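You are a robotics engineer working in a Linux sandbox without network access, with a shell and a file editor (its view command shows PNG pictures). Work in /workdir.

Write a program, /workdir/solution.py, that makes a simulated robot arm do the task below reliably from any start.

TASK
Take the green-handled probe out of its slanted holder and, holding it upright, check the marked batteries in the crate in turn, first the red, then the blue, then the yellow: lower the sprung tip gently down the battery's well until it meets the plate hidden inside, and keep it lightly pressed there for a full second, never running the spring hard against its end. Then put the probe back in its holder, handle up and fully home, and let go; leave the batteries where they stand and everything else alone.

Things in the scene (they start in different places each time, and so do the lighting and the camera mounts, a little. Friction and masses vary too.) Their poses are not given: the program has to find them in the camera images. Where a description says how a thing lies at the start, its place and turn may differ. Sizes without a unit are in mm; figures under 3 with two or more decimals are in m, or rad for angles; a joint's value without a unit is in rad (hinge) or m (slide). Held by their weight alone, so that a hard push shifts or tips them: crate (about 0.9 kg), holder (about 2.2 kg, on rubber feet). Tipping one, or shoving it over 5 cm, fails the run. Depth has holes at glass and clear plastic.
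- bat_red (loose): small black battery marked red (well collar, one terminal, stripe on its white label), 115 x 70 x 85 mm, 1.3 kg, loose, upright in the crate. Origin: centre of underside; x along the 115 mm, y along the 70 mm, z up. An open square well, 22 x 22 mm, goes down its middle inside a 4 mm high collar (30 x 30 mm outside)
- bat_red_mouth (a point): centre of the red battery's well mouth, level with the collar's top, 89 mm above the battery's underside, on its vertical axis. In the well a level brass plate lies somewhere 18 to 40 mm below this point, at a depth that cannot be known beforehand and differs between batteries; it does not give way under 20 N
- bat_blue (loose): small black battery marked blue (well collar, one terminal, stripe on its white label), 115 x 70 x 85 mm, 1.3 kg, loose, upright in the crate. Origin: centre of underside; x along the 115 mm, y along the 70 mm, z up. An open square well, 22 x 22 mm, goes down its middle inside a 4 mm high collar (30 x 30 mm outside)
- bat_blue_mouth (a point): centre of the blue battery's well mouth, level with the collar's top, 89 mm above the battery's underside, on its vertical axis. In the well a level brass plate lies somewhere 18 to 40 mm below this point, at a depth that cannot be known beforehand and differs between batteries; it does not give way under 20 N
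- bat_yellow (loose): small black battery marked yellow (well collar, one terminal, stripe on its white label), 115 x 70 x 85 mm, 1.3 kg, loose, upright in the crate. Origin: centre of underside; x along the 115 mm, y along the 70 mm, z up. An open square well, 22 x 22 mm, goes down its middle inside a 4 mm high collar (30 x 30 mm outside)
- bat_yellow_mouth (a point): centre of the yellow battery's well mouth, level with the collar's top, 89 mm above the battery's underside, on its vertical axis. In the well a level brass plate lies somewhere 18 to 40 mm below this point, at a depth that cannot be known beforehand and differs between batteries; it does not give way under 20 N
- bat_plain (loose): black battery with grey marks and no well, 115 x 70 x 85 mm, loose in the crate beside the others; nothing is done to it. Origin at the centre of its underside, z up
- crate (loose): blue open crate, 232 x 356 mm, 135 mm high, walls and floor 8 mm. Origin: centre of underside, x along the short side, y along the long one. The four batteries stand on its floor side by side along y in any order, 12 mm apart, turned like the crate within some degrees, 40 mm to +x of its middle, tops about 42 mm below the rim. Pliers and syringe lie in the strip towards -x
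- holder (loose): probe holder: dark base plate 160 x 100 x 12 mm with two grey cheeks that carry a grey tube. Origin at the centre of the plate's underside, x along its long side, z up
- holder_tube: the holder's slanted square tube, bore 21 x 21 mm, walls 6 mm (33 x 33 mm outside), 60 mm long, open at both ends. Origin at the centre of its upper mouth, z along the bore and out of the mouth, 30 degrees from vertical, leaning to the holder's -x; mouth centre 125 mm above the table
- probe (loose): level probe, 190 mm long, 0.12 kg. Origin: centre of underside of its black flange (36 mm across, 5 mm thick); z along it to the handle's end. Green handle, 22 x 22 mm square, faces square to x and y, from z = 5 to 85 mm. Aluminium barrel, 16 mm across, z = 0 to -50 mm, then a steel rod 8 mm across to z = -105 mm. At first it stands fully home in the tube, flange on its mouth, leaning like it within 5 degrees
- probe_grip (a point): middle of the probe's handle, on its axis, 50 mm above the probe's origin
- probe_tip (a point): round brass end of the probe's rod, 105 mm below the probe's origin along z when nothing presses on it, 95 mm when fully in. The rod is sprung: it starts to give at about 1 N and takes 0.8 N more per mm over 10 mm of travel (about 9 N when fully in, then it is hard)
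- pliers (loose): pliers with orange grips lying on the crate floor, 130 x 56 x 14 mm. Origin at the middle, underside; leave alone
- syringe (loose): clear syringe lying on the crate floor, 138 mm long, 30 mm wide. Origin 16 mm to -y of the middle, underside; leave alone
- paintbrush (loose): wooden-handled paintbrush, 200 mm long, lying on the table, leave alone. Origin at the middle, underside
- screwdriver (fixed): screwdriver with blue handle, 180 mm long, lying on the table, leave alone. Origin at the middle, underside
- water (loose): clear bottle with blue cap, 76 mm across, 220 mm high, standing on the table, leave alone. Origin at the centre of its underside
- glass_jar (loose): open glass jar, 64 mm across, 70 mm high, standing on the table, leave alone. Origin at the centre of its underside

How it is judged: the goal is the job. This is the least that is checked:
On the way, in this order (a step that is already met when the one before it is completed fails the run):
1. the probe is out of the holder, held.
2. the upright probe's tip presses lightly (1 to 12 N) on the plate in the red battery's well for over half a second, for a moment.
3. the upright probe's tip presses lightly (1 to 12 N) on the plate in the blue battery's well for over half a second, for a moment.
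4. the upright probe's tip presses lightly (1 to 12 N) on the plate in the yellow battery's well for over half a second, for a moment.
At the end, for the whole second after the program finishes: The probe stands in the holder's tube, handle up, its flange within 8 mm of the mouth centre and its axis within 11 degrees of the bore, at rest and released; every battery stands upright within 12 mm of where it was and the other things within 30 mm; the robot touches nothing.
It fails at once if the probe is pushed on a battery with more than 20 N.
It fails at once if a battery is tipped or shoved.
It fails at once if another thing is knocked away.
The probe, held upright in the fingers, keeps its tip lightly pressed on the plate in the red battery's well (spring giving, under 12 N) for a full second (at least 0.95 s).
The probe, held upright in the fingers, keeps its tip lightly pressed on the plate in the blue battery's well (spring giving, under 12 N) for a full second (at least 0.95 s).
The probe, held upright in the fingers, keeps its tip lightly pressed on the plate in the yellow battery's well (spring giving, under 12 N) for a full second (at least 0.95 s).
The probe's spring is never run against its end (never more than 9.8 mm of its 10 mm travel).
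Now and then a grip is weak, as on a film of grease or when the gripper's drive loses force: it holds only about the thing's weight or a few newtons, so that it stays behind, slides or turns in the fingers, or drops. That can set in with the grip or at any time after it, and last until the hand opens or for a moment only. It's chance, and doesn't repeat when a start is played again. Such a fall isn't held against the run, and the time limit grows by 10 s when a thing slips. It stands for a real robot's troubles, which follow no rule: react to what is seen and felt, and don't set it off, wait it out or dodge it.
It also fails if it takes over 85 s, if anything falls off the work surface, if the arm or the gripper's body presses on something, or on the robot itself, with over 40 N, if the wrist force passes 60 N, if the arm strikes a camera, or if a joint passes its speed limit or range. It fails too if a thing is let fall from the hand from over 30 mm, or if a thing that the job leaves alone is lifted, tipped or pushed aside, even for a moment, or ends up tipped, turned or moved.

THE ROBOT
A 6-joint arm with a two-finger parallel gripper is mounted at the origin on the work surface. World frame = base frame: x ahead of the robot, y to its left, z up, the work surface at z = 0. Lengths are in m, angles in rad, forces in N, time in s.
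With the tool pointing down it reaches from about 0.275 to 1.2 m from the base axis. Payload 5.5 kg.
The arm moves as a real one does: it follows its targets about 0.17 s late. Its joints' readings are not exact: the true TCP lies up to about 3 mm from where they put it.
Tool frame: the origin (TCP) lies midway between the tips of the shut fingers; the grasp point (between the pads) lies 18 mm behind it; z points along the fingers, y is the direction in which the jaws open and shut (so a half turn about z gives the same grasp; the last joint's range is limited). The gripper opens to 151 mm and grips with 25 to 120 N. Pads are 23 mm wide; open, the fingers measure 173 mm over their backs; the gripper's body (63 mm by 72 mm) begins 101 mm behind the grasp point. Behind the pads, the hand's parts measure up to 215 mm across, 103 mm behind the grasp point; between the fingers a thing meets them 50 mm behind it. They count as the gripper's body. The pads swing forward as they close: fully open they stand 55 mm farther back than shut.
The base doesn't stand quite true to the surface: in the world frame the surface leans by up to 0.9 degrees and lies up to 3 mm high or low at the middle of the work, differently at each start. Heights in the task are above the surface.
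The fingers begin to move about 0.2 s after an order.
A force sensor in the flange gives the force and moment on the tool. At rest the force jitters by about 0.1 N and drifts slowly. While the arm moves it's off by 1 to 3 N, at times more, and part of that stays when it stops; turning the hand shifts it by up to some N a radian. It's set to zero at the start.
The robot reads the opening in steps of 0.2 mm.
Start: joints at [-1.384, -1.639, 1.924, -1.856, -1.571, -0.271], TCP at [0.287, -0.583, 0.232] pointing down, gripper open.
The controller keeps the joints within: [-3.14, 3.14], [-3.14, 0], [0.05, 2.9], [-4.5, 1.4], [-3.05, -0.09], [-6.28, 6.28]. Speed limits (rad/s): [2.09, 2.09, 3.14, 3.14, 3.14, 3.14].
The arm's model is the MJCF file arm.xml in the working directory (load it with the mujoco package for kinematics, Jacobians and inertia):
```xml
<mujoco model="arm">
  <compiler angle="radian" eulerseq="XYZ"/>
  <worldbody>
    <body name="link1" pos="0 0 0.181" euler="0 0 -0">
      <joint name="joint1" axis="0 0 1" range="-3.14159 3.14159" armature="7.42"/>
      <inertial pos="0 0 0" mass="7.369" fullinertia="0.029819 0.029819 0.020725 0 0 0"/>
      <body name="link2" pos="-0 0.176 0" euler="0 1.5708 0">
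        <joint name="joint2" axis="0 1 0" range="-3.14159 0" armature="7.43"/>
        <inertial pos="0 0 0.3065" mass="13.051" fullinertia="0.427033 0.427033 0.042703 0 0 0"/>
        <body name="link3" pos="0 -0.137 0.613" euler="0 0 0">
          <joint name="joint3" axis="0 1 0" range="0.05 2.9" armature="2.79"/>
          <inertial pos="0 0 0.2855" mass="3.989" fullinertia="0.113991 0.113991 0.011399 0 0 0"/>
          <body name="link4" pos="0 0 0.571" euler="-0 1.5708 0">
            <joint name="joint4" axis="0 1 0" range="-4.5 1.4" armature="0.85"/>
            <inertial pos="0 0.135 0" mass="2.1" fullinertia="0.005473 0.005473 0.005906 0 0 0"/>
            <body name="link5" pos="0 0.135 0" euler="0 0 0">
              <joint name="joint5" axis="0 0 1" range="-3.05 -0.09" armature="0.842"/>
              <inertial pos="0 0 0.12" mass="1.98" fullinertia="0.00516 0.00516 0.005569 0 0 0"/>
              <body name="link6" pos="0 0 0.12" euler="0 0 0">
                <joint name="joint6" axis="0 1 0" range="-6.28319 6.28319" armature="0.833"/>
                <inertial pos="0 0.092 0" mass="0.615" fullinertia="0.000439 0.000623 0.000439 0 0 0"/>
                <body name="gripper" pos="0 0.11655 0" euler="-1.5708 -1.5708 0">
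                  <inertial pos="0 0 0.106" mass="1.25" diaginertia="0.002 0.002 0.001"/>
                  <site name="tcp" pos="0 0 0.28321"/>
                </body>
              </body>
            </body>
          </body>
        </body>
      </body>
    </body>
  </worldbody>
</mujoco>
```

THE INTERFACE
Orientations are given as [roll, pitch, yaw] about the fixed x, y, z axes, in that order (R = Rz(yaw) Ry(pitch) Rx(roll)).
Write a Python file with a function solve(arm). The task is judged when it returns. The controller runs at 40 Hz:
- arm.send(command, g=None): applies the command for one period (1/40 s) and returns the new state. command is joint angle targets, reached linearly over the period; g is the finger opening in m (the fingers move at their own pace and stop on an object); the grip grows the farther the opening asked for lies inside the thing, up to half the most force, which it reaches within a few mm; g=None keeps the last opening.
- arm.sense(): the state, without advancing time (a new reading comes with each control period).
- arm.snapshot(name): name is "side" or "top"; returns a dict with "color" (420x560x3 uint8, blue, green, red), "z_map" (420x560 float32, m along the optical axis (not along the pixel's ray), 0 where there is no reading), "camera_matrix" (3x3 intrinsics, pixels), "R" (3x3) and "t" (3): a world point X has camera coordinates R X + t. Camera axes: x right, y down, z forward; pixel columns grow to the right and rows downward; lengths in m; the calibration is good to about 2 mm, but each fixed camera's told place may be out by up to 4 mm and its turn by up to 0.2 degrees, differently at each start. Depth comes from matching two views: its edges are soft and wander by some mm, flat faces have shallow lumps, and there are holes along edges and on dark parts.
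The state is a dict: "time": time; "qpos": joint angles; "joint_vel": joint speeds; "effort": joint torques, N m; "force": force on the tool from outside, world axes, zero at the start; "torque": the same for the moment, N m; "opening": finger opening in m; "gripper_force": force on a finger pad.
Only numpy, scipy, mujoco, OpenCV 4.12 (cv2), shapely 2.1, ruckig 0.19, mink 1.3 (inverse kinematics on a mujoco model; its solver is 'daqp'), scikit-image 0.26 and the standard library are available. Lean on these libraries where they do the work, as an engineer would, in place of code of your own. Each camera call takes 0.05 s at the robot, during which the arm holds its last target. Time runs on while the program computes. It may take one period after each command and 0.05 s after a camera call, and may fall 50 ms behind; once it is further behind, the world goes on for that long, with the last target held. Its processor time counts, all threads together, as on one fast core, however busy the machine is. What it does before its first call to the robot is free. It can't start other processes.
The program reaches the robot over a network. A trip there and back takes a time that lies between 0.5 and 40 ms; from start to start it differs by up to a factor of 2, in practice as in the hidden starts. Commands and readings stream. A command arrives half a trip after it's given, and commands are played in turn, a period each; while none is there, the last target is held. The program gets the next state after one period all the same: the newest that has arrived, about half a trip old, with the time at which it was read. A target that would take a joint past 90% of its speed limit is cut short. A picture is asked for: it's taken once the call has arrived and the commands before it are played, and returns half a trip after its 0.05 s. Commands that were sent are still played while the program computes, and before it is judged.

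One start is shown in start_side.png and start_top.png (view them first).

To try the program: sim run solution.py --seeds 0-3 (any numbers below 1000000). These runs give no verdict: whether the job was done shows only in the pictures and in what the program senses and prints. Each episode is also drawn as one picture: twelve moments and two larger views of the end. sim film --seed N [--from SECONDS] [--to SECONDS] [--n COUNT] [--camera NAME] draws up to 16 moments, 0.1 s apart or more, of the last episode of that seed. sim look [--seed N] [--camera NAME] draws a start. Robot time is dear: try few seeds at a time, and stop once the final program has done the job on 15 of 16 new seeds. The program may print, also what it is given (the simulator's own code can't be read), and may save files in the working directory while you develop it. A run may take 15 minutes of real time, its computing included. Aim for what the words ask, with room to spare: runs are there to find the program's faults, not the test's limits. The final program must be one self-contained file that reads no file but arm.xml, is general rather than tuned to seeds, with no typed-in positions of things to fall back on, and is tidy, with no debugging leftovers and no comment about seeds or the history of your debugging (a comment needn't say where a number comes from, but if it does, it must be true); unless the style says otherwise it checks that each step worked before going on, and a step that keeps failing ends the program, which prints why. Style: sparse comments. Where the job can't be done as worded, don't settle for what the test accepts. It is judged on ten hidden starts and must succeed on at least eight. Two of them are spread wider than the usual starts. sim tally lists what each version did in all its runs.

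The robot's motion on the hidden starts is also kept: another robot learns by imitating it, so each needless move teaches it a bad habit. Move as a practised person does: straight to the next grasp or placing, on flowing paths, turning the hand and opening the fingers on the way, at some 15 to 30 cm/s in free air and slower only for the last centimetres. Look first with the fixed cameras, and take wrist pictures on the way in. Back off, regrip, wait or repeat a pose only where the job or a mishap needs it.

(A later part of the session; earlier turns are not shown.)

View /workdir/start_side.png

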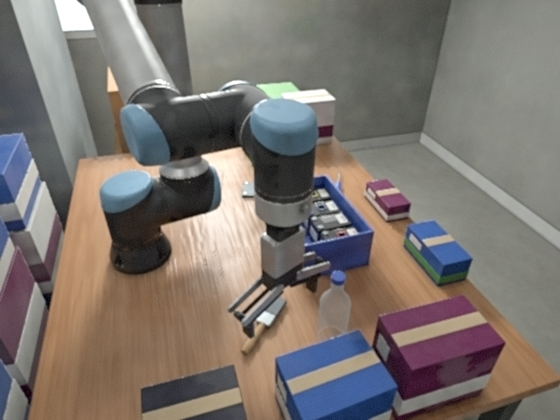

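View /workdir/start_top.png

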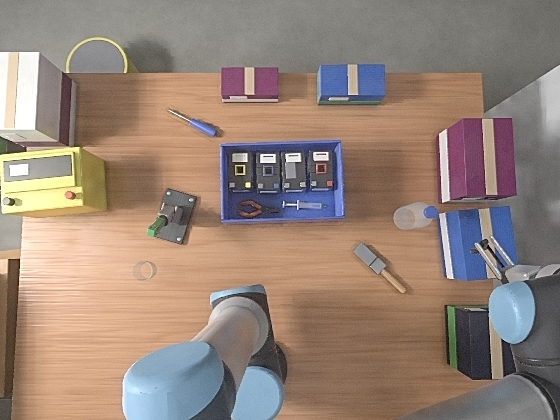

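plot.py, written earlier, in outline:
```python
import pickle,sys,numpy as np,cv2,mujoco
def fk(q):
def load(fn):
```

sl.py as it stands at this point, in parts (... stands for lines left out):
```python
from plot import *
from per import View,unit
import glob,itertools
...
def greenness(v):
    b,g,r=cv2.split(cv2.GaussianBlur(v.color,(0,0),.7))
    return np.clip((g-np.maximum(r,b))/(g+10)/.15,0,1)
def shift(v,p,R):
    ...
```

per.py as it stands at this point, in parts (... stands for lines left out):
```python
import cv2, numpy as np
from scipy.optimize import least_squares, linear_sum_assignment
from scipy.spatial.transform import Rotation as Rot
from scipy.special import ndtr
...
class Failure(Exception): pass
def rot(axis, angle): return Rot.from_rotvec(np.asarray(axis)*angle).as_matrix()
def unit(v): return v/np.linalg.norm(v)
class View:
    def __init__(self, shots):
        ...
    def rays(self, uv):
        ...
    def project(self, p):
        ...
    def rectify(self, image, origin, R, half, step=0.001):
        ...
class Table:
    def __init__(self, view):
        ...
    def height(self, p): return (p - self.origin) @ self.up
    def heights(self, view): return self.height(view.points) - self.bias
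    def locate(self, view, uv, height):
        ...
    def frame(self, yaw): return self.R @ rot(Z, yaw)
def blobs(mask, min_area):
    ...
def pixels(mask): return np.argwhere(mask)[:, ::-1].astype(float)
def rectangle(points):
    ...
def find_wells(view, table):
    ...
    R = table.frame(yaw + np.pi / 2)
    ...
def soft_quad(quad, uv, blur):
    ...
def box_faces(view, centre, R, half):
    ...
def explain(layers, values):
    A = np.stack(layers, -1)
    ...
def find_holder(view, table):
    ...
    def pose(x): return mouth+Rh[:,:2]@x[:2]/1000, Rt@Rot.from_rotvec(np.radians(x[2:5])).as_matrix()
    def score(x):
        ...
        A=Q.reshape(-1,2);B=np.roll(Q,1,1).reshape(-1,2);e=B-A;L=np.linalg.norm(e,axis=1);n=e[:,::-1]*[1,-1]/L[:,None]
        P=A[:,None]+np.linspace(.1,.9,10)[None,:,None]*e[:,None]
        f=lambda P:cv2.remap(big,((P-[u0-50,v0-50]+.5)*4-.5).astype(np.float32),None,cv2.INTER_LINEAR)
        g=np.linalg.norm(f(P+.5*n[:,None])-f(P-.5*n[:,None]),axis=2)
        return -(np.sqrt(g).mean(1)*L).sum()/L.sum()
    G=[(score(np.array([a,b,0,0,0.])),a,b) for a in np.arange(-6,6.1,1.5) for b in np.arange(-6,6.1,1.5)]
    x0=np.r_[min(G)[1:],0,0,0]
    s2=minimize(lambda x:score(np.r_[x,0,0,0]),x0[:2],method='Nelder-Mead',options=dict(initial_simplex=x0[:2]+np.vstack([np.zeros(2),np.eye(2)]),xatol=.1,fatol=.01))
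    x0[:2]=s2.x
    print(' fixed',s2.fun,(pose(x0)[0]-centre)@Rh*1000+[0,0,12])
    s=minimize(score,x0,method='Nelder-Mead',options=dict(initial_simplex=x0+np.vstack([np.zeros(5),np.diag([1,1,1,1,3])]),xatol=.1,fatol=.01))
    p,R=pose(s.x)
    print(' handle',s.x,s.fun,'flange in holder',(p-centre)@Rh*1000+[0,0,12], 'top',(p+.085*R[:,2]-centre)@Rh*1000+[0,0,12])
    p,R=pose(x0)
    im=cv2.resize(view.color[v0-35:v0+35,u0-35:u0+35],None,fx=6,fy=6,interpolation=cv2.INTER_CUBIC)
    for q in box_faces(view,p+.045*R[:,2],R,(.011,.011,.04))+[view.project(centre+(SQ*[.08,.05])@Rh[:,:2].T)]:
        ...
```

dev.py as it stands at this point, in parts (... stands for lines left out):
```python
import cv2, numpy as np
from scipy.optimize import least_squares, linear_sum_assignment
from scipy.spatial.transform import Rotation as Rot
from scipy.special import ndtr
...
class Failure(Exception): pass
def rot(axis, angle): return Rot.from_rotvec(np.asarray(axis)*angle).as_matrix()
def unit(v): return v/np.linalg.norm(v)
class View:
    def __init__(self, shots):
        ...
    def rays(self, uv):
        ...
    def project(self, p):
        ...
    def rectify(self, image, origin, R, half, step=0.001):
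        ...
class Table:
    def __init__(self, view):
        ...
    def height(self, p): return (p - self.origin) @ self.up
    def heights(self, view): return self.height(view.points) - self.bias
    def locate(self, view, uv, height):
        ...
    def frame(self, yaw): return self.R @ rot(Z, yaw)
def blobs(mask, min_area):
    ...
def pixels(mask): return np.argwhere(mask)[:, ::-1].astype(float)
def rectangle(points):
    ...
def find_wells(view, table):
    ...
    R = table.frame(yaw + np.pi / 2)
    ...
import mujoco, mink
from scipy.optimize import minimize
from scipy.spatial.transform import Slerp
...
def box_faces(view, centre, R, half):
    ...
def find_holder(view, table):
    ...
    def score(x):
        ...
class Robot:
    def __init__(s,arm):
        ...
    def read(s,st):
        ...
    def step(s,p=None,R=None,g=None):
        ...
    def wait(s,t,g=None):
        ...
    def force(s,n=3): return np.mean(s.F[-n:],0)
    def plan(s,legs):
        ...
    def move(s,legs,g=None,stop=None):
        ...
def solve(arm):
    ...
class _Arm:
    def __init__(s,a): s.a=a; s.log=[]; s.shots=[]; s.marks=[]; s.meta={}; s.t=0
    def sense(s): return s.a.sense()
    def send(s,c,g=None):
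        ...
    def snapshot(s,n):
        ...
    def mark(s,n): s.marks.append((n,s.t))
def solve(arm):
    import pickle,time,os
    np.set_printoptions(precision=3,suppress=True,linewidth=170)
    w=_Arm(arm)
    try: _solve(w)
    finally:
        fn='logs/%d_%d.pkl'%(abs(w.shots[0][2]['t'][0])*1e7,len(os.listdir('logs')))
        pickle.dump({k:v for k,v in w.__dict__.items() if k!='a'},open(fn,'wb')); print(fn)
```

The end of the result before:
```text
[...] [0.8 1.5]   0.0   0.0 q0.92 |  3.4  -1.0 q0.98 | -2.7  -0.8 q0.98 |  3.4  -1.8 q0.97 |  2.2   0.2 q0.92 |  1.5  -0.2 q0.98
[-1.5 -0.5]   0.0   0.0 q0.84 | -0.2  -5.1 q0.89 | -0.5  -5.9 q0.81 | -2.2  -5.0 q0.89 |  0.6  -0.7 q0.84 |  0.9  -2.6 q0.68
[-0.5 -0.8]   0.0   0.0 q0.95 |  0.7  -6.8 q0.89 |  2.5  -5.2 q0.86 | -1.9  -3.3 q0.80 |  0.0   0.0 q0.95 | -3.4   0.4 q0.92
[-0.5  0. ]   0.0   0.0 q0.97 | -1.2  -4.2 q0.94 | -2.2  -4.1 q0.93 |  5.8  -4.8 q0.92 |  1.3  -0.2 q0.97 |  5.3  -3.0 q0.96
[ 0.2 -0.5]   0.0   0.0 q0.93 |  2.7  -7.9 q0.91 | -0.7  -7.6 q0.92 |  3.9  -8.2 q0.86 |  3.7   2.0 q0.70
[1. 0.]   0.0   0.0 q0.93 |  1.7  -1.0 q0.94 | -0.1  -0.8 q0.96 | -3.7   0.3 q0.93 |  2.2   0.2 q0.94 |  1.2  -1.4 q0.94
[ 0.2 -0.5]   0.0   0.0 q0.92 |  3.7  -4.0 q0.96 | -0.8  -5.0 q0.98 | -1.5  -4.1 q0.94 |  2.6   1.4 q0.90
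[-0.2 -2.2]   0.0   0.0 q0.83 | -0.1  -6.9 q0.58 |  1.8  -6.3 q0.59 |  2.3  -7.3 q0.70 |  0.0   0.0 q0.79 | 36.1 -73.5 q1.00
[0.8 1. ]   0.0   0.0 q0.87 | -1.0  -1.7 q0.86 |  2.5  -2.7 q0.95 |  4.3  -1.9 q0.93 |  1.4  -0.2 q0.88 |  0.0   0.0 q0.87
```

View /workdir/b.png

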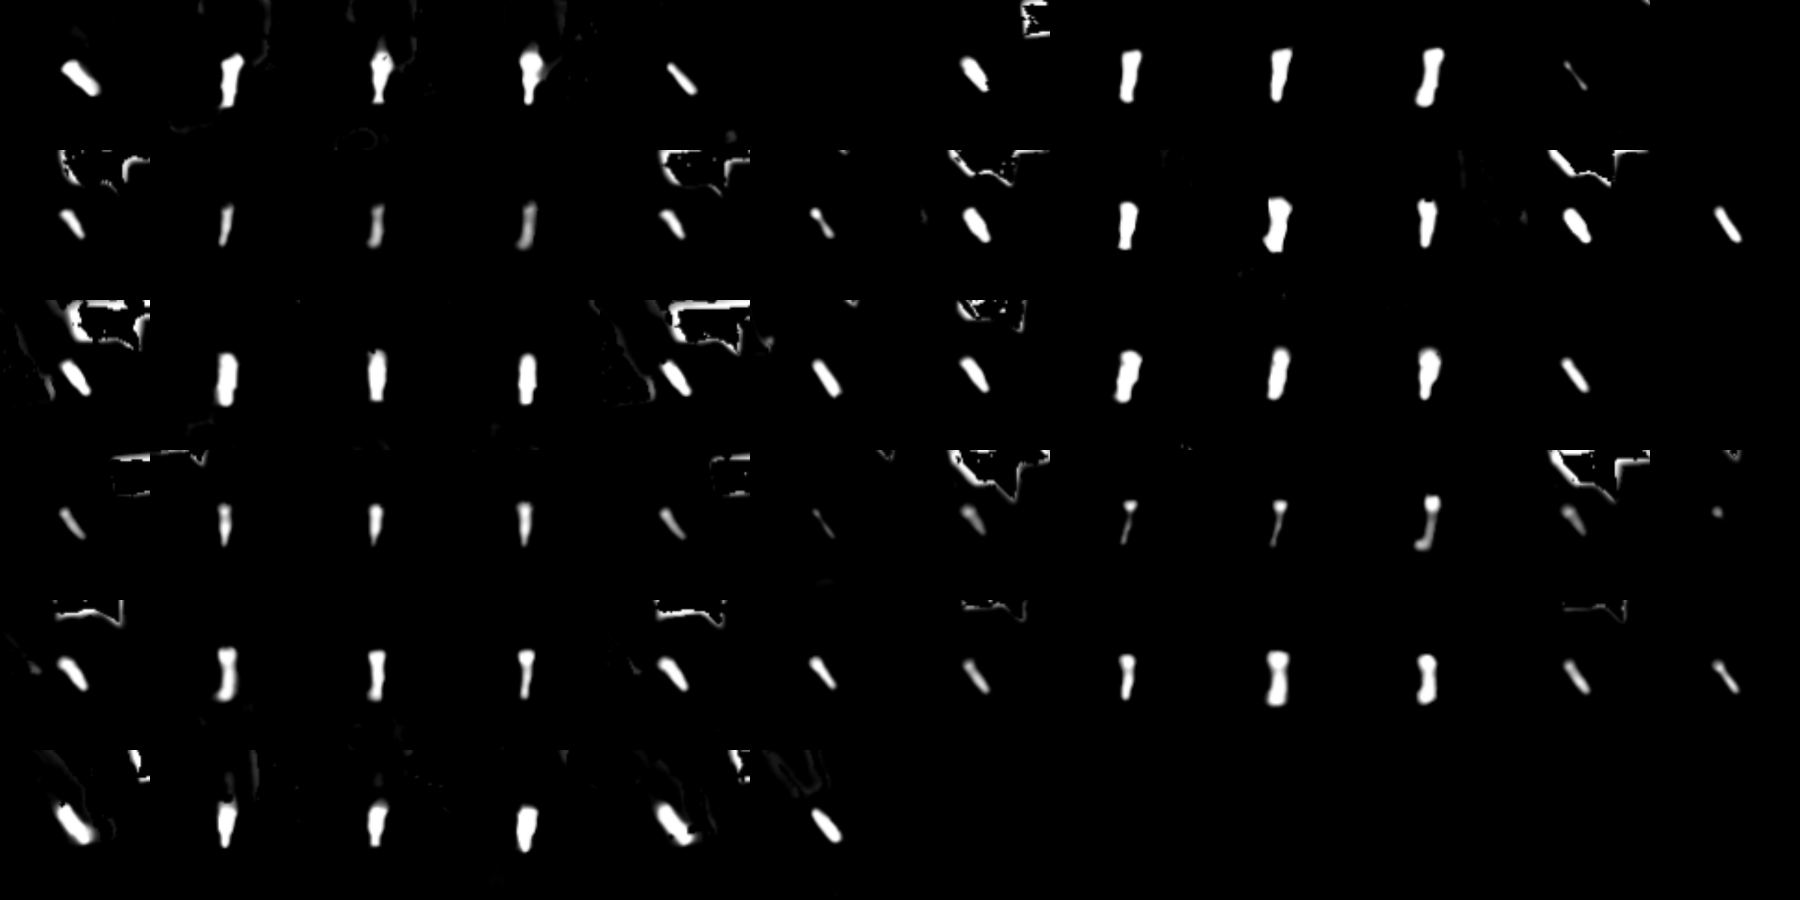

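```bash
cd /workdir; python - <<'E'
import re
s=open('sl.py').read()
s=s.replace("return np.clip((g-np.maximum(r,b))/(g+10)/.15,0,1)","return np.clip((g-np.maximum(.8*r+.2*b,b))/(g+10)/.18,0,1)")
open('sl.py','w').write(s)
E
python sl.py; cat > aim.py <<'E'
from plot import *
from per import View,unit
import glob
np.set_printoptions(precision=1,suppress=True,linewidth=200)
rows=[]
for fn in sorted(glob.glob('logs/*')):
    L=load(fn);sh=[x for x in L['shots'] if x[0]=='side'][1:4];row=[]
    for (n,i,s),w in zip(sh,L['meta']['wells']):
        v=View([s]);up=L['meta']['up'];x=unit(np.cross(w-v.eye,up))
        im=v.rectify(v.color,w+.08*up,np.c_[x,-up,np.cross(x,-up)],(.04,.12),.0008)
        row.append(im)
    rows.append(np.hstack(row))
rows+=[rows[0]*0]
cv2.imwrite('b.png',np.vstack([np.hstack(rows[i:i+4]) for i in(0,4,8)]).clip(0,255).astype(np.uint8))
E
python aim.py
```

View /workdir/b.png

```text
[3.  1.8]   0.0   0.0 q0.96 |  3.5  -0.3 q0.92 | -3.6   0.3 q0.91 | -4.7   0.3 q0.92 |  3.0  -0.2 q0.95
[-0.8 -0.8]   0.0   0.0 q0.94 |  2.5  -4.4 q0.79 |  4.0  -5.4 q0.80 |  3.7  -7.1 q0.80 |  0.0   0.0 q0.94 | -3.2   1.7 q0.94
[0.8 1.5]   0.0   0.0 q0.93 |  2.5  -1.8 q0.97 | -3.7  -0.8 q0.97 |  2.6  -1.8 q0.97 |  2.2   0.2 q0.93 |  0.0   0.0 q0.99
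[-1.2 -0.5]   0.0   0.0 q0.93 |  0.8  -4.3 q0.93 |  0.5  -5.2 q0.87 | -1.2  -4.2 q0.92 |  1.4  -0.2 q0.93 |  1.8  -2.1 q0.84
[-0.5 -1. ]   0.0   0.0 q0.97 |  2.4  -6.9 q0.90 |  2.5  -5.2 q0.87 | -1.0  -3.4 q0.83 |  0.0   0.0 q0.97 | -2.4   0.9 q0.96
[-0.5  0. ]   0.0   0.0 q0.97 | -1.2  -4.2 q0.94 | -2.2  -4.1 q0.93 |  5.8  -4.8 q0.92 |  1.3  -0.2 q0.97 |  4.7  -2.3 q0.98
[ 0.2 -0.5]   0.0   0.0 q0.93 |  1.8  -7.9 q0.92 | -0.7  -7.6 q0.93 |  3.8  -9.1 q0.87 |  4.4   1.4 q0.84
[1. 0.]   0.0   0.0 q0.95 |  0.8  -0.9 q0.96 | -0.1  -0.8 q0.96 | -2.8   0.2 q0.95 |  2.2   0.2 q0.95 | -1.3  -1.6 q0.98
[ 0.2 -0.5]   0.0   0.0 q0.96 |  3.7  -4.0 q0.96 | -1.7  -4.9 q0.98 | -0.6  -4.2 q0.95 |  1.1   1.7 q0.96
[ 0.  -2.8]   0.0   0.0 q0.83 |  0.9  -6.1 q0.67 |  2.8  -5.5 q0.65 |  4.1  -6.7 q0.72 |  0.0   0.0 q0.81 | -1.7   3.3 q0.88
[0.5 0.5]   0.0   0.0 q0.95 |  0.8  -2.6 q0.91 |  5.0  -4.5 q0.95 |  5.2  -2.8 q0.94 |  2.2   0.3 q0.95 |  0.0   0.0 q0.93
```

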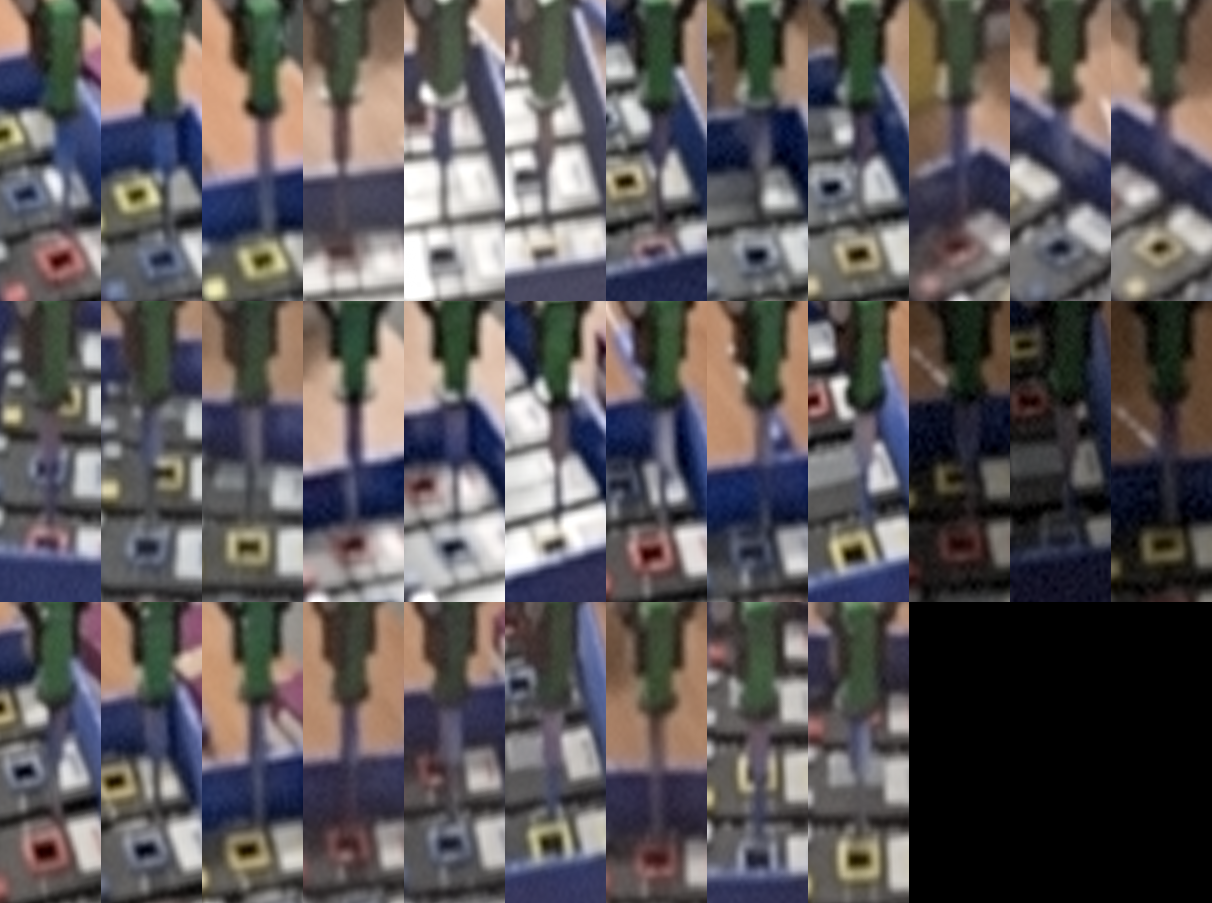

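```bash
cd /workdir; cat > solution.py <<'E'
"""Take the probe from its holder, press it into three battery wells, and put it back."""
import itertools

import cv2
import mink
import mujoco
import numpy as np
from scipy.optimize import linear_sum_assignment, minimize
from scipy.spatial.transform import Rotation, Slerp

DT = 1 / 40
X, Y, Z = np.eye(3)
SQUARE = np.array([[-1, -1], [1, -1], [1, 1], [-1, 1]])
LUMA = np.float32([0.114, 0.587, 0.299])
JOINT_SPEEDS = np.array([2.09, 2.09, 3.14, 3.14, 3.14, 3.14])
SENSOR_BACK = 0.40  # the moment's reference point, behind the TCP
FAST, ACCEL = 0.28, 0.8

# Distances along the probe are from its tip.
SHOULDER, FLANGE, HANDLE_MID, GRIP = 0.055, 0.105, 0.150, 0.132
HANDLE_HALF = np.array([0.011, 0.011, 0.040])
SPRING_RATE, PRESS = 800.0, 4.5
OPEN, SHUT = 0.054, 0.010

RIM_HEIGHT, WELL_HEIGHT = 0.135, 0.097
SCREWS = SQUARE * [0.065, 0.038]  # in the holder's frame, measured in pictures
TUBE_MOUTH = np.array([-0.0205, 0, 0.125])
WELL_TRIM = np.zeros(3)


class Failure(Exception):
    pass


class Dropped(Exception):
    pass


def unit(v):
    return v / np.linalg.norm(v)


def rot(axis, angle):
    return Rotation.from_rotvec(axis * angle).as_matrix()


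def swing(a, b):
    return Rotation.align_vectors([b], [a])[0].as_matrix()


def pose(p, R=np.eye(3)):
    T = np.eye(4)
    T[:3, :3], T[:3, 3] = R, p
    return T


def raised(T, distance):
    return T @ pose(distance * Z)


def moved(T, offset):
    return pose(offset) @ T


# ---------------------------------------------------------------- seeing

class View:
    def __init__(self, arm, name, count=1):
        shots = [arm.snapshot(name) for _ in range(count)]
        self.K, self.R, self.t = (shots[0][k] for k in ("camera_matrix", "R", "t"))
        self.eye = -self.R.T @ self.t
        self.color = sum(s["color"].astype(np.float32) for s in shots) / count
        readings = sum((s["z_map"] > 0).astype(np.float32) for s in shots)
        self.depth = sum(s["z_map"] for s in shots) / np.maximum(readings, 1)

    def rays(self, uv):
        M = self.R.T @ np.linalg.inv(self.K)
        return uv @ M[:, :2].T + M[:, 2]

    def cloud(self):
        v, u = np.indices(self.depth.shape)
        return self.eye + self.rays(np.dstack([u, v])) * np.where(self.depth > 0, self.depth, np.nan)[..., None]

    def project(self, p):
        c = (p @ self.R.T + self.t) @ self.K.T
        return c[..., :2] / c[..., 2:]

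    def rectify(self, image, origin, R, half, step=0.001):
        nx, ny = np.round(np.array(half) / step).astype(int)
        corner = origin - step * (nx * R[:, 0] + ny * R[:, 1])
        H = self.K @ np.c_[self.R @ R[:, :2] * step, self.R @ corner + self.t]
        return cv2.warpPerspective(image, H, (2 * nx + 1, 2 * ny + 1), flags=cv2.INTER_CUBIC | cv2.WARP_INVERSE_MAP)

    def greenness(self):
        b, g, r = cv2.split(cv2.GaussianBlur(self.color, (0, 0), 0.7))
        return np.clip((g - np.maximum(0.8 * r + 0.2 * b, b)) / (g + 10) / 0.18, 0, 1)


class Table:
    def __init__(self, cloud):
        p = cloud[::3, ::3].reshape(-1, 3)
        p = p[(abs(p[:, 2]) < 0.025) & (abs(p[:, 0] - 0.5) < 0.4) & (abs(p[:, 1]) < 0.55)]
        middle = p.mean(0) * [1, 1, 0]
        A = np.c_[(p - middle)[:, :2], np.ones(len(p))]
        keep = np.ones(len(p), bool)
        for _ in range(5):
            w = np.linalg.lstsq(A[keep], p[keep, 2], rcond=None)[0]
            error = p[:, 2] - A @ w
            keep = abs(error) < 2.5 * error[keep].std()
        self.up = unit(np.array([-w[0], -w[1], 1]))
        self.R = swing(Z, self.up)
        # Depth gives the slope well, but most of the height it shows is its own error.
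        self.origin = middle + 0.15 * w[2] * Z
        self.depth_bias = 0.85 * w[2]

    def height(self, p):
        return (p - self.origin) @ self.up

    def locate(self, view, uv, height):
        d = view.rays(uv)
        return view.eye + d * ((height - self.height(view.eye)) / (d @ self.up))[..., None]


def blobs(mask, min_area):
    n, labels, stats, _ = cv2.connectedComponentsWithStats(mask.astype(np.uint8))
    return [labels == i for i in range(1, n) if stats[i, cv2.CC_STAT_AREA] >= min_area]


def pixels(mask):
    return np.argwhere(mask)[:, ::-1]


def rectangle(points):
    """Centre, (short, long) sides and the long side's heading."""
    centre, (a, b), angle = cv2.minAreaRect(np.float32(points[:, :2] * 1000))
    return np.array(centre) / 1000, np.sort([a, b]) / 1000, np.radians(angle + (90 if a < b else 0))


def peak(score, floor):
    """Offset (column, row) of a score map's peak from the map's middle."""
    weight = np.clip(score - floor * score.max(), 0, None) + 1e-9
    return ((weight * np.indices(score.shape)).sum((1, 2)) / weight.sum() - (np.array(score.shape) - 1) / 2)[::-1]


def find_wells(view, table, heights):
    """The red, blue and yellow wells' mouths."""
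    b, g, r = cv2.split(view.color)
    blue = np.uint8((b > 1.25 * r + 5) & (b > 1.2 * g))
    blue = cv2.morphologyEx(blue, cv2.MORPH_CLOSE, np.ones((3, 3)))
    outlines = [rectangle(table.locate(view, pixels(m), RIM_HEIGHT)) for m in blobs(blue, 1000)]
    centre, sides, heading = min(outlines, key=lambda o: abs(o[1] - [0.232, 0.356]).sum())
    centre = np.r_[centre, 0]
    centre += table.up * (WELL_HEIGHT - table.height(centre))
    R = table.R @ rot(Z, heading + np.pi / 2)
    tops = view.rectify(np.float32(abs(heights - WELL_HEIGHT) < 0.02), centre, R, (0.09, 0.15))
    if tops[:, :90].sum() > tops[:, 90:].sum():
        R = R @ rot(Z, np.pi)

    radius = abs(np.indices((41, 41)) - 20).max(0)
    collar = cv2.GaussianBlur(np.float32(np.clip(2.5 - abs(radius - 13), 0, 1)), (0, 0), 1.5)
    mouths, scores = [], []
    for y in (-0.123, -0.041, 0.041, 0.123):
        slot = centre + R @ [0.04, y, 0]
        image = view.rectify(view.color, slot, R, (0.036, 0.036))
        match = cv2.matchTemplate(image @ LUMA, collar, cv2.TM_CCOEFF_NORMED)
        _, quality, _, (i, j) = cv2.minMaxLoc(match)
        b, g, r = np.tensordot(collar, image[j:j + 41, i:i + 41], 2) / collar.sum()
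        mouths.append(slot + R[:, :2] @ peak(match, 0.85) / 1000)
        scores.append(np.array([r - g, b - r, g - b]) * quality ** 2)
    scores = np.transpose(scores)
    colours, slots = linear_sum_assignment(scores, maximize=True)
    if scores[colours, slots].min() < 2:
        raise Failure("the three marked wells were not found")
    return [mouths[i] for i in slots]


def handle_corners(probe):
    corners = np.array(list(itertools.product((-1, 1), repeat=3))) * HANDLE_HALF + HANDLE_MID * Z
    return probe[:3, 3] + corners @ probe[:3, :3].T


def handle_edge_contrast(view, probe):
    centre, R = raised(probe, HANDLE_MID)[:3, 3], probe[:3, :3]
    faces = []
    for k in range(3):
        across = [(k + 1) % 3, (k + 2) % 3]
        middle = centre + np.sign((view.eye - centre) @ R[:, k]) * HANDLE_HALF[k] * R[:, k]
        faces.append(view.project(middle + (SQUARE * HANDLE_HALF[across]) @ R[:, across].T))
    start = np.reshape(faces, (-1, 1, 2))
    edge = np.roll(faces, 1, 1).reshape(-1, 1, 2) - start
    length = np.linalg.norm(edge, axis=2, keepdims=True)
    normal = edge[..., ::-1] * [1, -1] / length
    uv = start + np.linspace(0.1, 0.9, 14)[:, None] * edge
    a, b = (cv2.remap(view.color, np.float32(uv + s * normal), None, cv2.INTER_CUBIC) for s in (-0.5, 0.5))
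    return np.average(np.sqrt(np.linalg.norm(a - b, axis=2)).mean(1), weights=length.ravel())


def find_holder(view, table, heights):
    """The probe's pose if centred and home in the tube, and its pose as it stands."""
    handles = [m for m in blobs((view.greenness() > 0.5) & ~(heights < 0.06), 40)
               if m.sum() < 600 and (abs(heights[m] - 0.17) < 0.05).mean() > 0.3]
    b, g, r = cv2.split(view.color)
    grey = np.float32((r - b < 0.1 * (r + b)) & (b - r < 0.35 * b) & (heights < 0.03))
    plates = []
    for m in handles:
        foot = table.locate(view, pixels(m).mean(0), 0.168) - 0.156 * table.up
        flat = np.uint8(view.rectify(grey, foot, table.R, (0.16, 0.16), 0.002) > 0.5)
        for plate in blobs(cv2.morphologyEx(flat, cv2.MORPH_OPEN, np.ones((5, 5))), 1000):
            offset, sides, heading = rectangle((pixels(plate) - 80) * 0.002)
            heading += np.pi * (offset @ [np.cos(heading), np.sin(heading)] < 0)
            plates.append((abs(sides - [0.1, 0.16]).sum(), foot + table.R[:, :2] @ offset, heading))
    if not plates:
        raise Failure("the probe and its holder were not found")
    _, centre, heading = min(plates, key=lambda p: p[0])
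    R = table.R @ rot(Z, heading)

    # The screw heads refine the plate's pose; the handle may hide one.
    image = view.rectify(view.color @ LUMA, centre + 0.003 * table.up, R, (0.09, 0.06))
    spots = cv2.GaussianBlur(image, (0, 0), 3) - cv2.GaussianBlur(image, (0, 0), 5)
    seen = SCREWS + [peak(spots[j - 10:j + 11, i - 10:i + 11], 0.6) / 1000
                     for i, j in np.round(SCREWS * 1000 + [90, 60]).astype(int)]
    handle = view.project(centre + R @ [-0.06, 0, 0.18])
    clear = np.argsort(np.linalg.norm(view.project(centre + SCREWS @ R[:, :2].T) - handle, axis=1))[1:]
    model, seen = SCREWS[clear] @ [1, 1j], seen[clear] @ [1, 1j]
    turn = np.angle(np.vdot(model - model.mean(), seen - seen.mean()))
    shift = seen.mean() - model.mean() * np.exp(1j * turn)
    holder = pose(centre + R @ [shift.real, shift.imag, -0.012], R @ rot(Z, turn))
    home = raised(holder @ pose(TUBE_MOUTH, rot(Y, -np.pi / 6)), -FLANGE)

    fit = minimize(lambda x: -handle_edge_contrast(view, home @ pose([*x, 0])), np.zeros(2), method="Nelder-Mead",
                   options=dict(initial_simplex=np.array([[0, 1], [1, -1], [-2, 0]]) / 1000, xatol=1e-4, fatol=0.01))
    return home, home @ pose([*np.clip(fit.x, -0.003, 0.003), 0])


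def handle_shift(view, probe, reach=22):
    """How many pixels from its expected place the handle appears, or None."""
    uv = view.project(handle_corners(probe))
    centre, half, zoom = uv.mean(0), 18, 3
    outline = np.zeros(((2 * half + 1) * zoom,) * 2, np.float32)
    cv2.fillConvexPoly(outline, cv2.convexHull(np.int32((uv - centre + half + 0.5) * zoom)), 1)
    green = view.greenness() * (view.depth < (probe[:3, 3] - view.eye) @ view.R[2] + 0.15)
    window = cv2.getRectSubPix(green, (2 * (half + reach) + 1,) * 2, tuple(centre))
    window = cv2.resize(window, None, fx=zoom, fy=zoom)
    window[::2] += 0.02  # keeps empty patches from matching
    match = cv2.matchTemplate(window, cv2.GaussianBlur(outline, (0, 0), zoom), cv2.TM_CCOEFF_NORMED)
    _, quality, _, place = cv2.minMaxLoc(match)
    return np.array(place) / zoom - reach if quality > 0.5 else None


# FALLEN


# ---------------------------------------------------------------- moving

class Robot:
    """Cartesian control of a frame carried by the hand: the TCP, or the held probe's tip."""

    def __init__(self, arm):
        self.arm = arm
        model = mujoco.MjModel.from_xml_path("arm.xml")
        self.joints, self.measured, self.trial = (mink.Configuration(model) for _ in range(3))
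        self.task = mink.FrameTask("tcp", "site", position_cost=1.0, orientation_cost=1.0)
        self.limits = [mink.ConfigurationLimit(model)]
        self.hold = None
        self.wrenches = []
        self.read(arm.sense())
        self.joints.update(self.state["qpos"])
        self.tcp_goal = self.tcp
        self.zero = self.wrenches[-1]

    @property
    def tool(self):
        return np.eye(4) if self.hold is None else self.hold

    @property
    def goal(self):
        return self.tcp_goal @ self.tool

    @property
    def actual(self):
        return self.tcp @ self.tool

    def read(self, state):
        self.state = state
        self.measured.update(state["qpos"])
        self.tcp = self.measured.get_transform_frame_to_world("tcp", "site").as_matrix()
        self.wrenches.append(np.r_[state["force"], state["torque"]])

    def solve_ik(self, joints, tcp, rounds):
        self.task.set_target(mink.SE3.from_matrix(tcp))
        for _ in range(rounds):
            joints.integrate_inplace(mink.solve_ik(joints, [self.task], DT, "daqp", 1e-6, limits=self.limits), DT)
        return joints.q

    def step(self, goal=None, g=None):
        if goal is not None:
            self.tcp_goal = goal @ np.linalg.inv(self.tool)
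        self.read(self.arm.send(self.solve_ik(self.joints, self.tcp_goal, 2), g))
        if self.hold is not None and self.state["opening"] < SHUT + 0.003:
            raise Dropped

    def wait(self, seconds, g=None):
        for _ in range(round(seconds / DT)):
            self.step(g=g)

    def snapshot(self, name):
        """A picture, with the pose brought up to its time."""
        view = View(self.arm, name)
        self.read(self.arm.sense())
        return view

    def contact_force(self, samples=2):
        """Force at the carried frame; the moment gives its sideways part far more finely."""
        wrench = np.mean(self.wrenches[-samples:], 0) - self.zero
        lever = self.actual[:3, 3] - raised(self.tcp, -SENSOR_BACK)[:3, 3]
        A = np.vstack([np.eye(3), 10 * np.cross(np.eye(3), lever)])
        return np.linalg.lstsq(A, np.r_[wrench[:3], 10 * wrench[3:]], rcond=None)[0]

    def plan(self, legs):
        """Poses, one per period, along legs of (pose or position, speed, corner radius)."""
        ends = [self.goal] + [leg[0] for leg in legs]
        points = np.array([e[:3, 3] if e.ndim == 2 else e for e in ends])
        keys = [i for i, e in enumerate(ends) if e.ndim == 2]
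        turns = Rotation.from_matrix([ends[i][:3, :3] for i in keys])
        lengths = np.linalg.norm(np.diff(points, axis=0), axis=1) + 1e-5
        for i, j, angle in zip(keys, keys[1:], (turns[:-1].inv() * turns[1:]).magnitude()):
            lengths[i:j] *= max(1, 0.2 * angle / lengths[i:j].sum())
        knots = np.r_[0, np.cumsum(lengths)]
        s, ds = np.linspace(0, knots[-1], int(knots[-1] / 0.001) + 8, retstep=True)
        path = np.transpose([np.interp(s, knots, c) for c in points.T])
        headings = np.diff(points, axis=0) / lengths[:, None]
        for i in range(1, len(legs)):
            radius = min(legs[i - 1][2], lengths[i - 1] / 2, lengths[i] / 2) + 1e-9
            path += np.outer(np.clip(radius - abs(s - knots[i]), 0, None) ** 2 / (4 * radius),
                             headings[i] - headings[i - 1])
        slerp = Slerp(np.arange(len(keys)), turns)

        def poses(at):
            whole, part = np.divmod(np.interp(at, knots[keys], np.arange(len(keys))), 1)
            T = np.tile(np.eye(4), (len(at), 1, 1))
            T[:, :3, :3] = slerp(whole + part ** 2 * (3 - 2 * part)).as_matrix()
            T[:, :3, 3] = np.transpose([np.interp(at, s, c) for c in path.T])
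            return T

        coarse = np.linspace(0, knots[-1], int(knots[-1] / 0.03) + 2)
        self.trial.update(self.joints.q)
        q = []
        for tcp in poses(coarse) @ np.linalg.inv(self.tool):
            q.append(self.solve_ik(self.trial, tcp, 3))
            if np.linalg.norm(self.task.compute_error(self.trial)) > 0.005:
                raise Failure("the path is out of the arm's reach")
        effort = (abs(np.gradient(q, coarse, axis=0)) / JOINT_SPEEDS).max(1)
        bend = np.linalg.norm(np.gradient(np.gradient(path, ds, axis=0), ds, axis=0), axis=1)
        speed = np.array([leg[1] for leg in legs])[np.clip(np.searchsorted(knots, s) - 1, 0, len(legs) - 1)]
        v2 = np.minimum.reduce([speed ** 2, ACCEL / (bend + 1e-9), (0.55 / (np.interp(s, coarse, effort) + 1e-9)) ** 2])
        v2[[0, -1]] = 0
        ramp = 2 * ACCEL * s
        v2 = np.minimum.accumulate(v2 - ramp) + ramp
        v = np.sqrt(np.clip(np.minimum.accumulate((v2 + ramp)[::-1])[::-1] - ramp, 0, None))
        t = np.r_[0, np.cumsum(2 * ds / (v[1:] + v[:-1]))]
        progress = np.interp(np.arange(-2 * DT, t[-1] + 4 * DT, DT), t, s)
        return poses(np.convolve(progress, np.ones(4) / 4, "valid"))

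    def move(self, legs, g=None, limit=10.0):
        """Follow the legs; on a bump, back off along them and return False."""
        path = self.plan(legs)
        for i, goal in enumerate(path):
            self.step(goal, g)
            if i > 16 and np.linalg.norm((self.wrenches[-1] - np.median(self.wrenches[-10:-3], 0))[:3]) > limit:
                for back in path[max(i - 16, 0):i - 8][::-1]:
                    self.step(back)
                self.wait(0.3)
                return False
        return True

    def feed(self, axis, stages, limit, tare=True):
        """Advance against axis by stages of (distance from the start, speed), giving way sideways.

        Returns True on meeting more than limit newtons head on.
        """
        travelled = speed = 0.0
        ends, speeds = np.transpose(stages)
        for tick in itertools.count():
            if travelled >= ends[-1]:
                return False
            settling = tare and tick < 14
            if settling:
                self.zero = np.median(self.wrenches[-10:], 0)
            force = self.contact_force()
            if force @ axis > limit + 2.5 * settling:
                return True
            side = force - axis * (force @ axis)
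            give = 0.0 if settling else np.clip(0.008 * (np.linalg.norm(side) - 0.6), 0, 0.01)
            speed += np.clip(speeds[np.searchsorted(ends, travelled)] - speed, -0.4 * DT, 0.4 * DT)
            travelled += speed * DT
            self.step(moved(self.goal, (give * unit(side + 1e-9) - speed * axis) * DT))

    def halt(self, offset):
        """Stop at an offset from where the lagging arm is now."""
        self.step(pose(self.actual[:3, 3] + offset, self.goal[:3, :3]))

    def grip(self):
        """Close the fingers, centring on what the first of them touches; None if they hold nothing."""
        start, g, shift, since = self.goal, OPEN, np.zeros(3), None
        for _ in range(120):
            g = max(g - 0.032 * DT, SHUT)
            width = self.state["opening"]
            if since is None:
                moment = (self.wrenches[-1] - np.median(self.wrenches[-9:-2], 0))[3:] @ start[:3, 0]
                gap = width / 2 - HANDLE_HALF[0]
                if gap < 0.0003 or (abs(moment) > 0.08 and width < OPEN - 0.001):
                    shift, since = -np.sign(moment) * max(gap, 0) * start[:3, 1], 0
            else:
                since += 1
            # The pads swing forward as they squeeze, so the hand eases back.
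            ease = 0.0006 * np.clip((0.023 - g) / 0.006, 0, 1)
            self.step(moved(raised(start, -ease), shift * min((since or 0) / 4, 1)), g)
            if width < SHUT + 0.003:
                return None
            if g == SHUT and (self.state["gripper_force"] > 20 or since is not None and since > 40):
                return shift
        return None

    def release(self):
        self.hold = None
        for _ in range(40):
            self.step(g=OPEN)
            if self.state["opening"] > 0.034:
                return
        raise Failure("the fingers did not open")


# ---------------------------------------------------------------- the job

def search_pattern(step):
    cells = sorted(itertools.product(range(-2, 3), range(-1, 2)), key=lambda c: np.hypot(c[0], 1.1 * c[1]))
    return [np.array([x * step, y * step, 0]) for x, y in cells[1:]]


class Job:
    def __init__(self, arm):
        self.robot = Robot(arm)
        self.start = self.robot.goal
        view = View(arm, "top", 2)
        cloud = view.cloud()
        self.table = Table(cloud)
        self.up = self.table.up
        heights = self.table.height(cloud) - self.table.depth_bias
        self.wells = dict(zip(("red", "blue", "yellow"), find_wells(view, self.table, heights)))
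        self.home, self.standing = find_holder(view, self.table, heights)
        self.bore = self.home[:3, 2]
        # The jaws close in the plane of the lean, so the probe's weight can't turn it between them.
        grasps = [pose(GRIP * Z, np.c_[s * Y, s * X, -Z]) for s in (1, -1)]
        self.grasp = max(grasps, key=lambda G: (self.home @ G)[:3, 1] @ self.start[:3, 1])
        self.aim = None
        self.side_bias = np.zeros(2)

    def lifted(self, p, height):
        return p + self.up * max(height - self.table.height(p), 0)

    def travel(self, legs, g=None):
        if not self.robot.move(legs, g):
            raise Failure("the hand ran into something")

    def carry(self, route):
        """Move the probe along route(); a bump means that it hangs lower than thought."""
        for _ in range(3):
            if self.robot.move(route()):
                return
            self.look_at_hold(0.004)
        raise Failure("the probe keeps running into something")

    def look_at_hold(self, tolerance, rebase=False):
        """Update the hold if the side camera shows that the probe has slid; returns the slide."""
        view = self.robot.snapshot("side")
        probe = self.robot.actual
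        shift = handle_shift(view, probe)
        if shift is None:
            return 0.0
        ends = view.project(np.array([raised(probe, HANDLE_MID + d)[:3, 3] for d in (0, -0.01)]))
        down = (ends[1] - ends[0]) / 0.01
        slide = (shift - self.side_bias) @ down / (down @ down)
        if abs(slide) < tolerance:
            if rebase:
                self.side_bias = shift
            return 0.0
        print(f"the probe has slid {slide * 1000:.0f} mm in the fingers")
        self.robot.hold = raised(self.robot.hold, -slide)
        return slide

    def is_home(self):
        shift = handle_shift(self.robot.snapshot("side"), self.standing)
        return shift is not None and np.linalg.norm(shift - self.side_bias) < 3.5

    def reach_for_probe(self):
        robot, grasp = self.robot, self.standing @ self.grasp
        here, front = robot.goal[:3, 3], raised(grasp, -0.11)
        legs = [(raised(grasp, -0.03), 0.18, 0), (grasp, 0.09, 0)]
        away = here - grasp[:3, 3]
        if np.linalg.norm(np.cross(away, self.bore)) > 0.01:
            legs.insert(0, (front, FAST, 0.05))
        if np.linalg.norm(away) > 0.4:
            # Arch over the tall things, and keep clear of the base.
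            via = self.lifted(0.7 * here + 0.3 * front[:3, 3], 0.33)
            via[:2] *= max(1, 0.42 / np.linalg.norm(via[:2]))
            legs.insert(0, (via, FAST, 0.3))
        self.travel(legs, OPEN)

    def take_probe(self):
        robot = self.robot
        self.reach_for_probe()
        shift = robot.grip()
        if shift is None:
            raise Dropped
        if self.aim is None:
            # What the fingers felt corrects the top camera, for the wells too.
            self.aim = shift - self.up * (shift @ self.up) + WELL_TRIM
            self.home, self.standing = moved(self.home, shift), moved(self.standing, shift)
        robot.hold = np.linalg.inv(self.grasp)
        seen = handle_shift(robot.snapshot("side"), robot.actual, reach=7)
        if seen is not None:
            self.side_bias = seen
        self.carry(lambda: [(raised(self.home, 0.015), 0.1, 0), (raised(self.home, FLANGE + 0.045), 0.2, 0)])
        if self.look_at_hold(0.007, rebase=True):
            self.put_back()

    def go_over(self, mouth, clearance):
        """Bring the upright probe's tip to hover over a point in the crate."""
        robot = self.robot
        over = pose(mouth + clearance * self.up, swing(self.bore, self.up) @ self.home[:3, :3])

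        def route():
            tip = robot.goal[:3, 3]
            if robot.goal[:3, 2] @ self.up < 0.99:
                return [(pose(self.lifted(mouth, RIM_HEIGHT + 0.055), over[:3, :3]), FAST, 0.06), (over, 0.16, 0)]
            height = WELL_HEIGHT + 0.04
            return [(self.lifted(tip, height), 0.14, 0.025), (self.lifted(mouth, height), 0.22, 0.025), (over, 0.14, 0)]

        self.carry(route)

    def press(self):
        """Keep the spring half in for over a second; False if the contact goes away."""
        robot, held, crept = self.robot, 0, 0.0
        robot.halt(-self.up * np.clip((PRESS - robot.contact_force(1) @ self.up) / SPRING_RATE, 0, 0.0025))
        for tick in range(200):
            force = robot.contact_force(4) @ self.up
            held = held + 1 if 1.8 < force < 8.5 else 0
            if held >= 46:
                return True
            creep = 0.006 * DT * (int(force < 2.8) - int(force > 6.5)) if tick > 10 else 0
            crept += creep
            if crept > 0.003 and not held:
                return False
            robot.step(moved(robot.goal, -creep * self.up))
        return False

    def check_well(self, name):
        robot, up, hover = self.robot, self.up, 0.017
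        mouth = self.wells[name] + self.aim
        self.go_over(mouth, hover)
        self.look_at_hold(0.009)
        pattern, tare = search_pattern(0.009), True

        def depth():
            return (mouth - robot.actual[:3, 3]) @ up

        for _ in range(12):
            if not robot.feed(up, [(0.064 - (mouth - robot.goal[:3, 3]) @ up, 0.026)], 2.2, tare):
                self.look_at_hold(0.004)
                continue
            tare = False
            force = robot.contact_force()
            side = force - up * (force @ up)
            on_edge = np.linalg.norm(side) > 0.6 * (force @ up)
            if depth() < 0.012 or on_edge:
                robot.halt(0)
                robot.wait(0.2)
                self.look_at_hold(0.007)
            if depth() >= 0.012 and not on_edge:
                if self.press():
                    print(f"{name}: pressed, {depth() * 1000:.0f} mm down")
                    self.aim += np.cross(up, np.cross(robot.goal[:3, 3] - mouth, up))
                    return
                continue
            tip = robot.goal[:3, 3]
            if depth() < -0.006:
                robot.hold = raised(robot.hold, depth())
                pattern, target = search_pattern(0.009), mouth
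            elif on_edge:
                target = tip + 0.005 * unit(side)
            else:
                target = mouth + robot.goal[:3, :3] @ pattern.pop(0)[[1, 0, 2]]
            print(f"{name}: met the collar, trying again")
            top = self.table.height(mouth) + 0.006
            clear = tip + 0.005 * up if depth() > 0.012 else self.lifted(robot.goal[:3, 3], top)
            target = target + up * ((clear - target) @ up)
            self.carry(lambda: [(clear, 0.06, 0.002), (pose(target, robot.goal[:3, :3]), 0.06, 0)])
        raise Failure(f"the plate in the {name} well was not found")

    def route_to_tube(self):
        tip, front = self.robot.goal, raised(self.home, FLANGE + 0.014)
        if np.linalg.norm(np.cross(tip[:3, 3] - front[:3, 3], self.bore)) < 0.01:
            return [(front, 0.12, 0)]
        lift = pose(self.lifted(tip[:3, 3], RIM_HEIGHT + 0.055), tip[:3, :3])
        return [(lift, 0.16, 0.05), (raised(front, 0.05), FAST, 0.04), (front, 0.12, 0)]

    def insert(self, doubt):
        """Feed the probe home; doubt is how far off its length in the hand may be."""
        robot, bore = self.robot, self.bore
        patterns, centres, tare = {}, {}, True

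        def short_of_home(probe):
            return (probe - self.home)[:3, 3] @ bore

        for _ in range(16):
            # Slow where the tip, the barrel's shoulder and the flange reach the mouth.
            marks = [(FLANGE - doubt, 0.028), (FLANGE - SHOULDER + doubt, 0.05), (FLANGE - SHOULDER - doubt, 0.02),
                     (doubt + 0.001, 0.045), (-0.025, 0.01)]
            if not robot.feed(bore, [(short_of_home(robot.goal) - m, v) for m, v in marks], 2.5, tare):
                raise Failure("the probe missed the tube")
            tare = False
            left = short_of_home(robot.actual)
            robot.halt(0.0003 * bore)
            if left < 0.015:
                return
            robot.wait(0.15)
            force = robot.contact_force()
            if self.look_at_hold(0.007) and short_of_home(robot.actual) < 0.008:
                return
            part = "tip" if short_of_home(robot.actual) > 0.075 else "barrel"
            print(f"the probe's {part} caught on the tube, trying again")
            pattern = patterns.setdefault(part, search_pattern(0.009 if part == "tip" else 0.004))
            if not pattern:
                break
            back = moved(robot.goal, (0.008 if part == "tip" else 0.003) * bore)
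            target = centres.setdefault(part, back) @ pose(pattern.pop(0))
            self.carry(lambda: [(back, 0.05, 0.002), (target, 0.05, 0)])
        raise Failure("the probe would not go into the tube")

    def let_go(self):
        robot = self.robot
        robot.release()
        self.travel([(raised(robot.goal, -0.085), 0.18, 0)])

    def put_back(self):
        self.carry(self.route_to_tube)
        slid = self.look_at_hold(0.0035)
        self.insert(0.007 if slid else 0.004)
        self.let_go()
        if not self.is_home():
            raise Dropped

    def recover(self):
        """Get the lost probe back into its holder."""
        robot = self.robot
        robot.hold = None
        view = raised(self.home @ self.grasp, -0.16)
        self.travel([(self.lifted(robot.goal[:3, 3], 0.32), 0.2, 0.05), (view, FAST, 0)], OPEN)
        robot.wait(0.3)
        View(robot.arm, "top", 2)
        View(robot.arm, "side", 2)
        raise Failure("stub")

    def run(self):
        remaining, lost = list(self.wells), False
        for _ in range(5):
            try:
                if lost:
                    self.recover()
                    lost = False
                if remaining:
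                    self.take_probe()
                    if self.robot.hold is None:
                        continue
                    while remaining:
                        self.check_well(remaining[0])
                        remaining.pop(0)
                    self.put_back()
                return
            except Dropped:
                print("the probe is neither in the fingers nor known to be home")
                lost = True
        raise Failure("the probe keeps slipping")


def solve(arm):
    try:
        Job(arm).run()
        print("done: three wells checked, probe home")
    except Failure as reason:
        print(f"stopped: {reason}")
E
cat > harness.txt <<'E'


_solve=solve
class _Arm:
    def __init__(s,a): s.a=a; s.log=[]; s.shots=[]; s.marks=[]; s.meta={}; s.t=0; s.g=None; s.t_grip=None; s.fault=None
    def sense(s): return s.a.sense()
    def send(s,c,g=None):
        if g is not None: s.g=g
        gg=s.g
        if s.fault and s.t_grip is not None: gg=s.fault(s,s.t-s.t_grip,gg)
        st=s.a.send(c,gg); s.t=st['time']; s.log.append((np.array(c),gg,st))
        if s.t_grip is None and st['gripper_force']>20: s.t_grip=s.t
        return st
    def snapshot(s,n):
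        d=s.a.snapshot(n); s.shots.append((n,len(s.log),d)); return d
    def mark(s,n): s.marks.append((n,s.t))
def _wrap(cls,name):
    f=getattr(cls,name)
    def g(self,*a,**k):
        _W.mark(name)
        if cls is Job: _W.meta.update(wells=list(self.wells.values()),home=self.home,standing=self.standing,up=self.up,aim=self.aim,bias=self.side_bias)
        return f(self,*a,**k)
    setattr(cls,name,g)
for _n in('take_probe','check_well','press','put_back','insert','let_go','recover'): _wrap(Job,_n)
_wrap(Robot,'grip')
def _setup(w): pass
def solve(arm):
    import pickle,time,os
    global _W
    np.set_printoptions(precision=3,suppress=True,linewidth=170)
    _W=w=_Arm(arm); _setup(w)
    try: _solve(w)
    finally:
        fn='logs/%d_%d.pkl'%(abs(w.shots[0][2]['t'][0])*1e7,len(os.listdir('logs')))
        pickle.dump({k:v for k,v in w.__dict__.items() if k not in('a','fault')},open(fn,'wb')); print(fn)
E
cat > walls.txt <<'E'
_press=Job.press
def _p(self):
    ok=_press(self); r=self.robot; c=moved(r.goal,.009*self.up); r.move([(c,.05,0)]); r.wait(.3); out=[]
    for d in (X,-X,Y,-Y):
        r.zero=np.mean(r.wrenches[-4:],0)
        for i in range(70):
            r.step(moved(r.goal,d*.012*DT))
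            if i>6 and r.contact_force(1)@d<-.35: break
        out.append((r.actual-c)[:3,3]@d*1000); r.move([(c,.05,0)]); r.wait(.3)
    print('walls',np.array(out),'centre',np.array([out[0]-out[1],out[2]-out[3]])/2,'at',c[:2,3],'aim',self.aim*1000,'yaw',np.degrees(np.arctan2(self.home[1,0],self.home[0,0])).round())
    return ok
Job.press=_p
E
cat > offl.py <<'E'
import pickle,glob,time,numpy as np,solution as S
np.set_printoptions(precision=3,suppress=True,linewidth=170)
class A:
    def __init__(s,sh): s.sh=list(sh)
    def snapshot(s,n): return s.sh.pop(0)
    def sense(s): return pickle.load(open('data/s0.pkl','rb'))['s']
src=[pickle.load(open(f,'rb'))['top'] for f in sorted(glob.glob('data/s*.pkl'))]+[[x[2] for x in pickle.load(open(f,'rb'))['shots'][:2]] for f in sorted(glob.glob('logs/*'))]
for sh in src:
    t=time.process_time(); j=S.Job(A(sh)); t1=time.process_time()-t
    P=[];j.travel=lambda l,g:P.append(j.robot.plan(l)); t=time.process_time(); j.reach_for_probe()
    print(S.raised(j.standing,.105)[:3,3],(np.linalg.inv(j.home)@j.standing)[:2,3]*1e3,j.wells['red'],round(t1,2),round(time.process_time()-t,3),len(P[0])/40)
E
OMP_NUM_THREADS=1 python offl.py
```

```text
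Traceback (most recent call last):
  File "/workdir/offl.py", line 10, in <module>
    P=[];j.travel=lambda l,g:P.append(j.robot.plan(l)); t=time.process_time(); j.reach_for_probe()
                                                                               ~~~~~~~~~~~~~~~~~^^
  File "/workdir/solution.py", line 507, in reach_for_probe
    self.travel(legs, OPEN)
    ~~~~~~~~~~~^^^^^^^^^^^^
  File "/workdir/offl.py", line 10, in <lambda>
    P=[];j.travel=lambda l,g:P.append(j.robot.plan(l)); t=time.process_time(); j.reach_for_probe()
                                      ~~~~~~~~~~~~^^^
  File "/workdir/solution.py", line 351, in plan
    raise Failure("the path is out of the arm's reach")
solution.Failure: the path is out of the arm's reach
```

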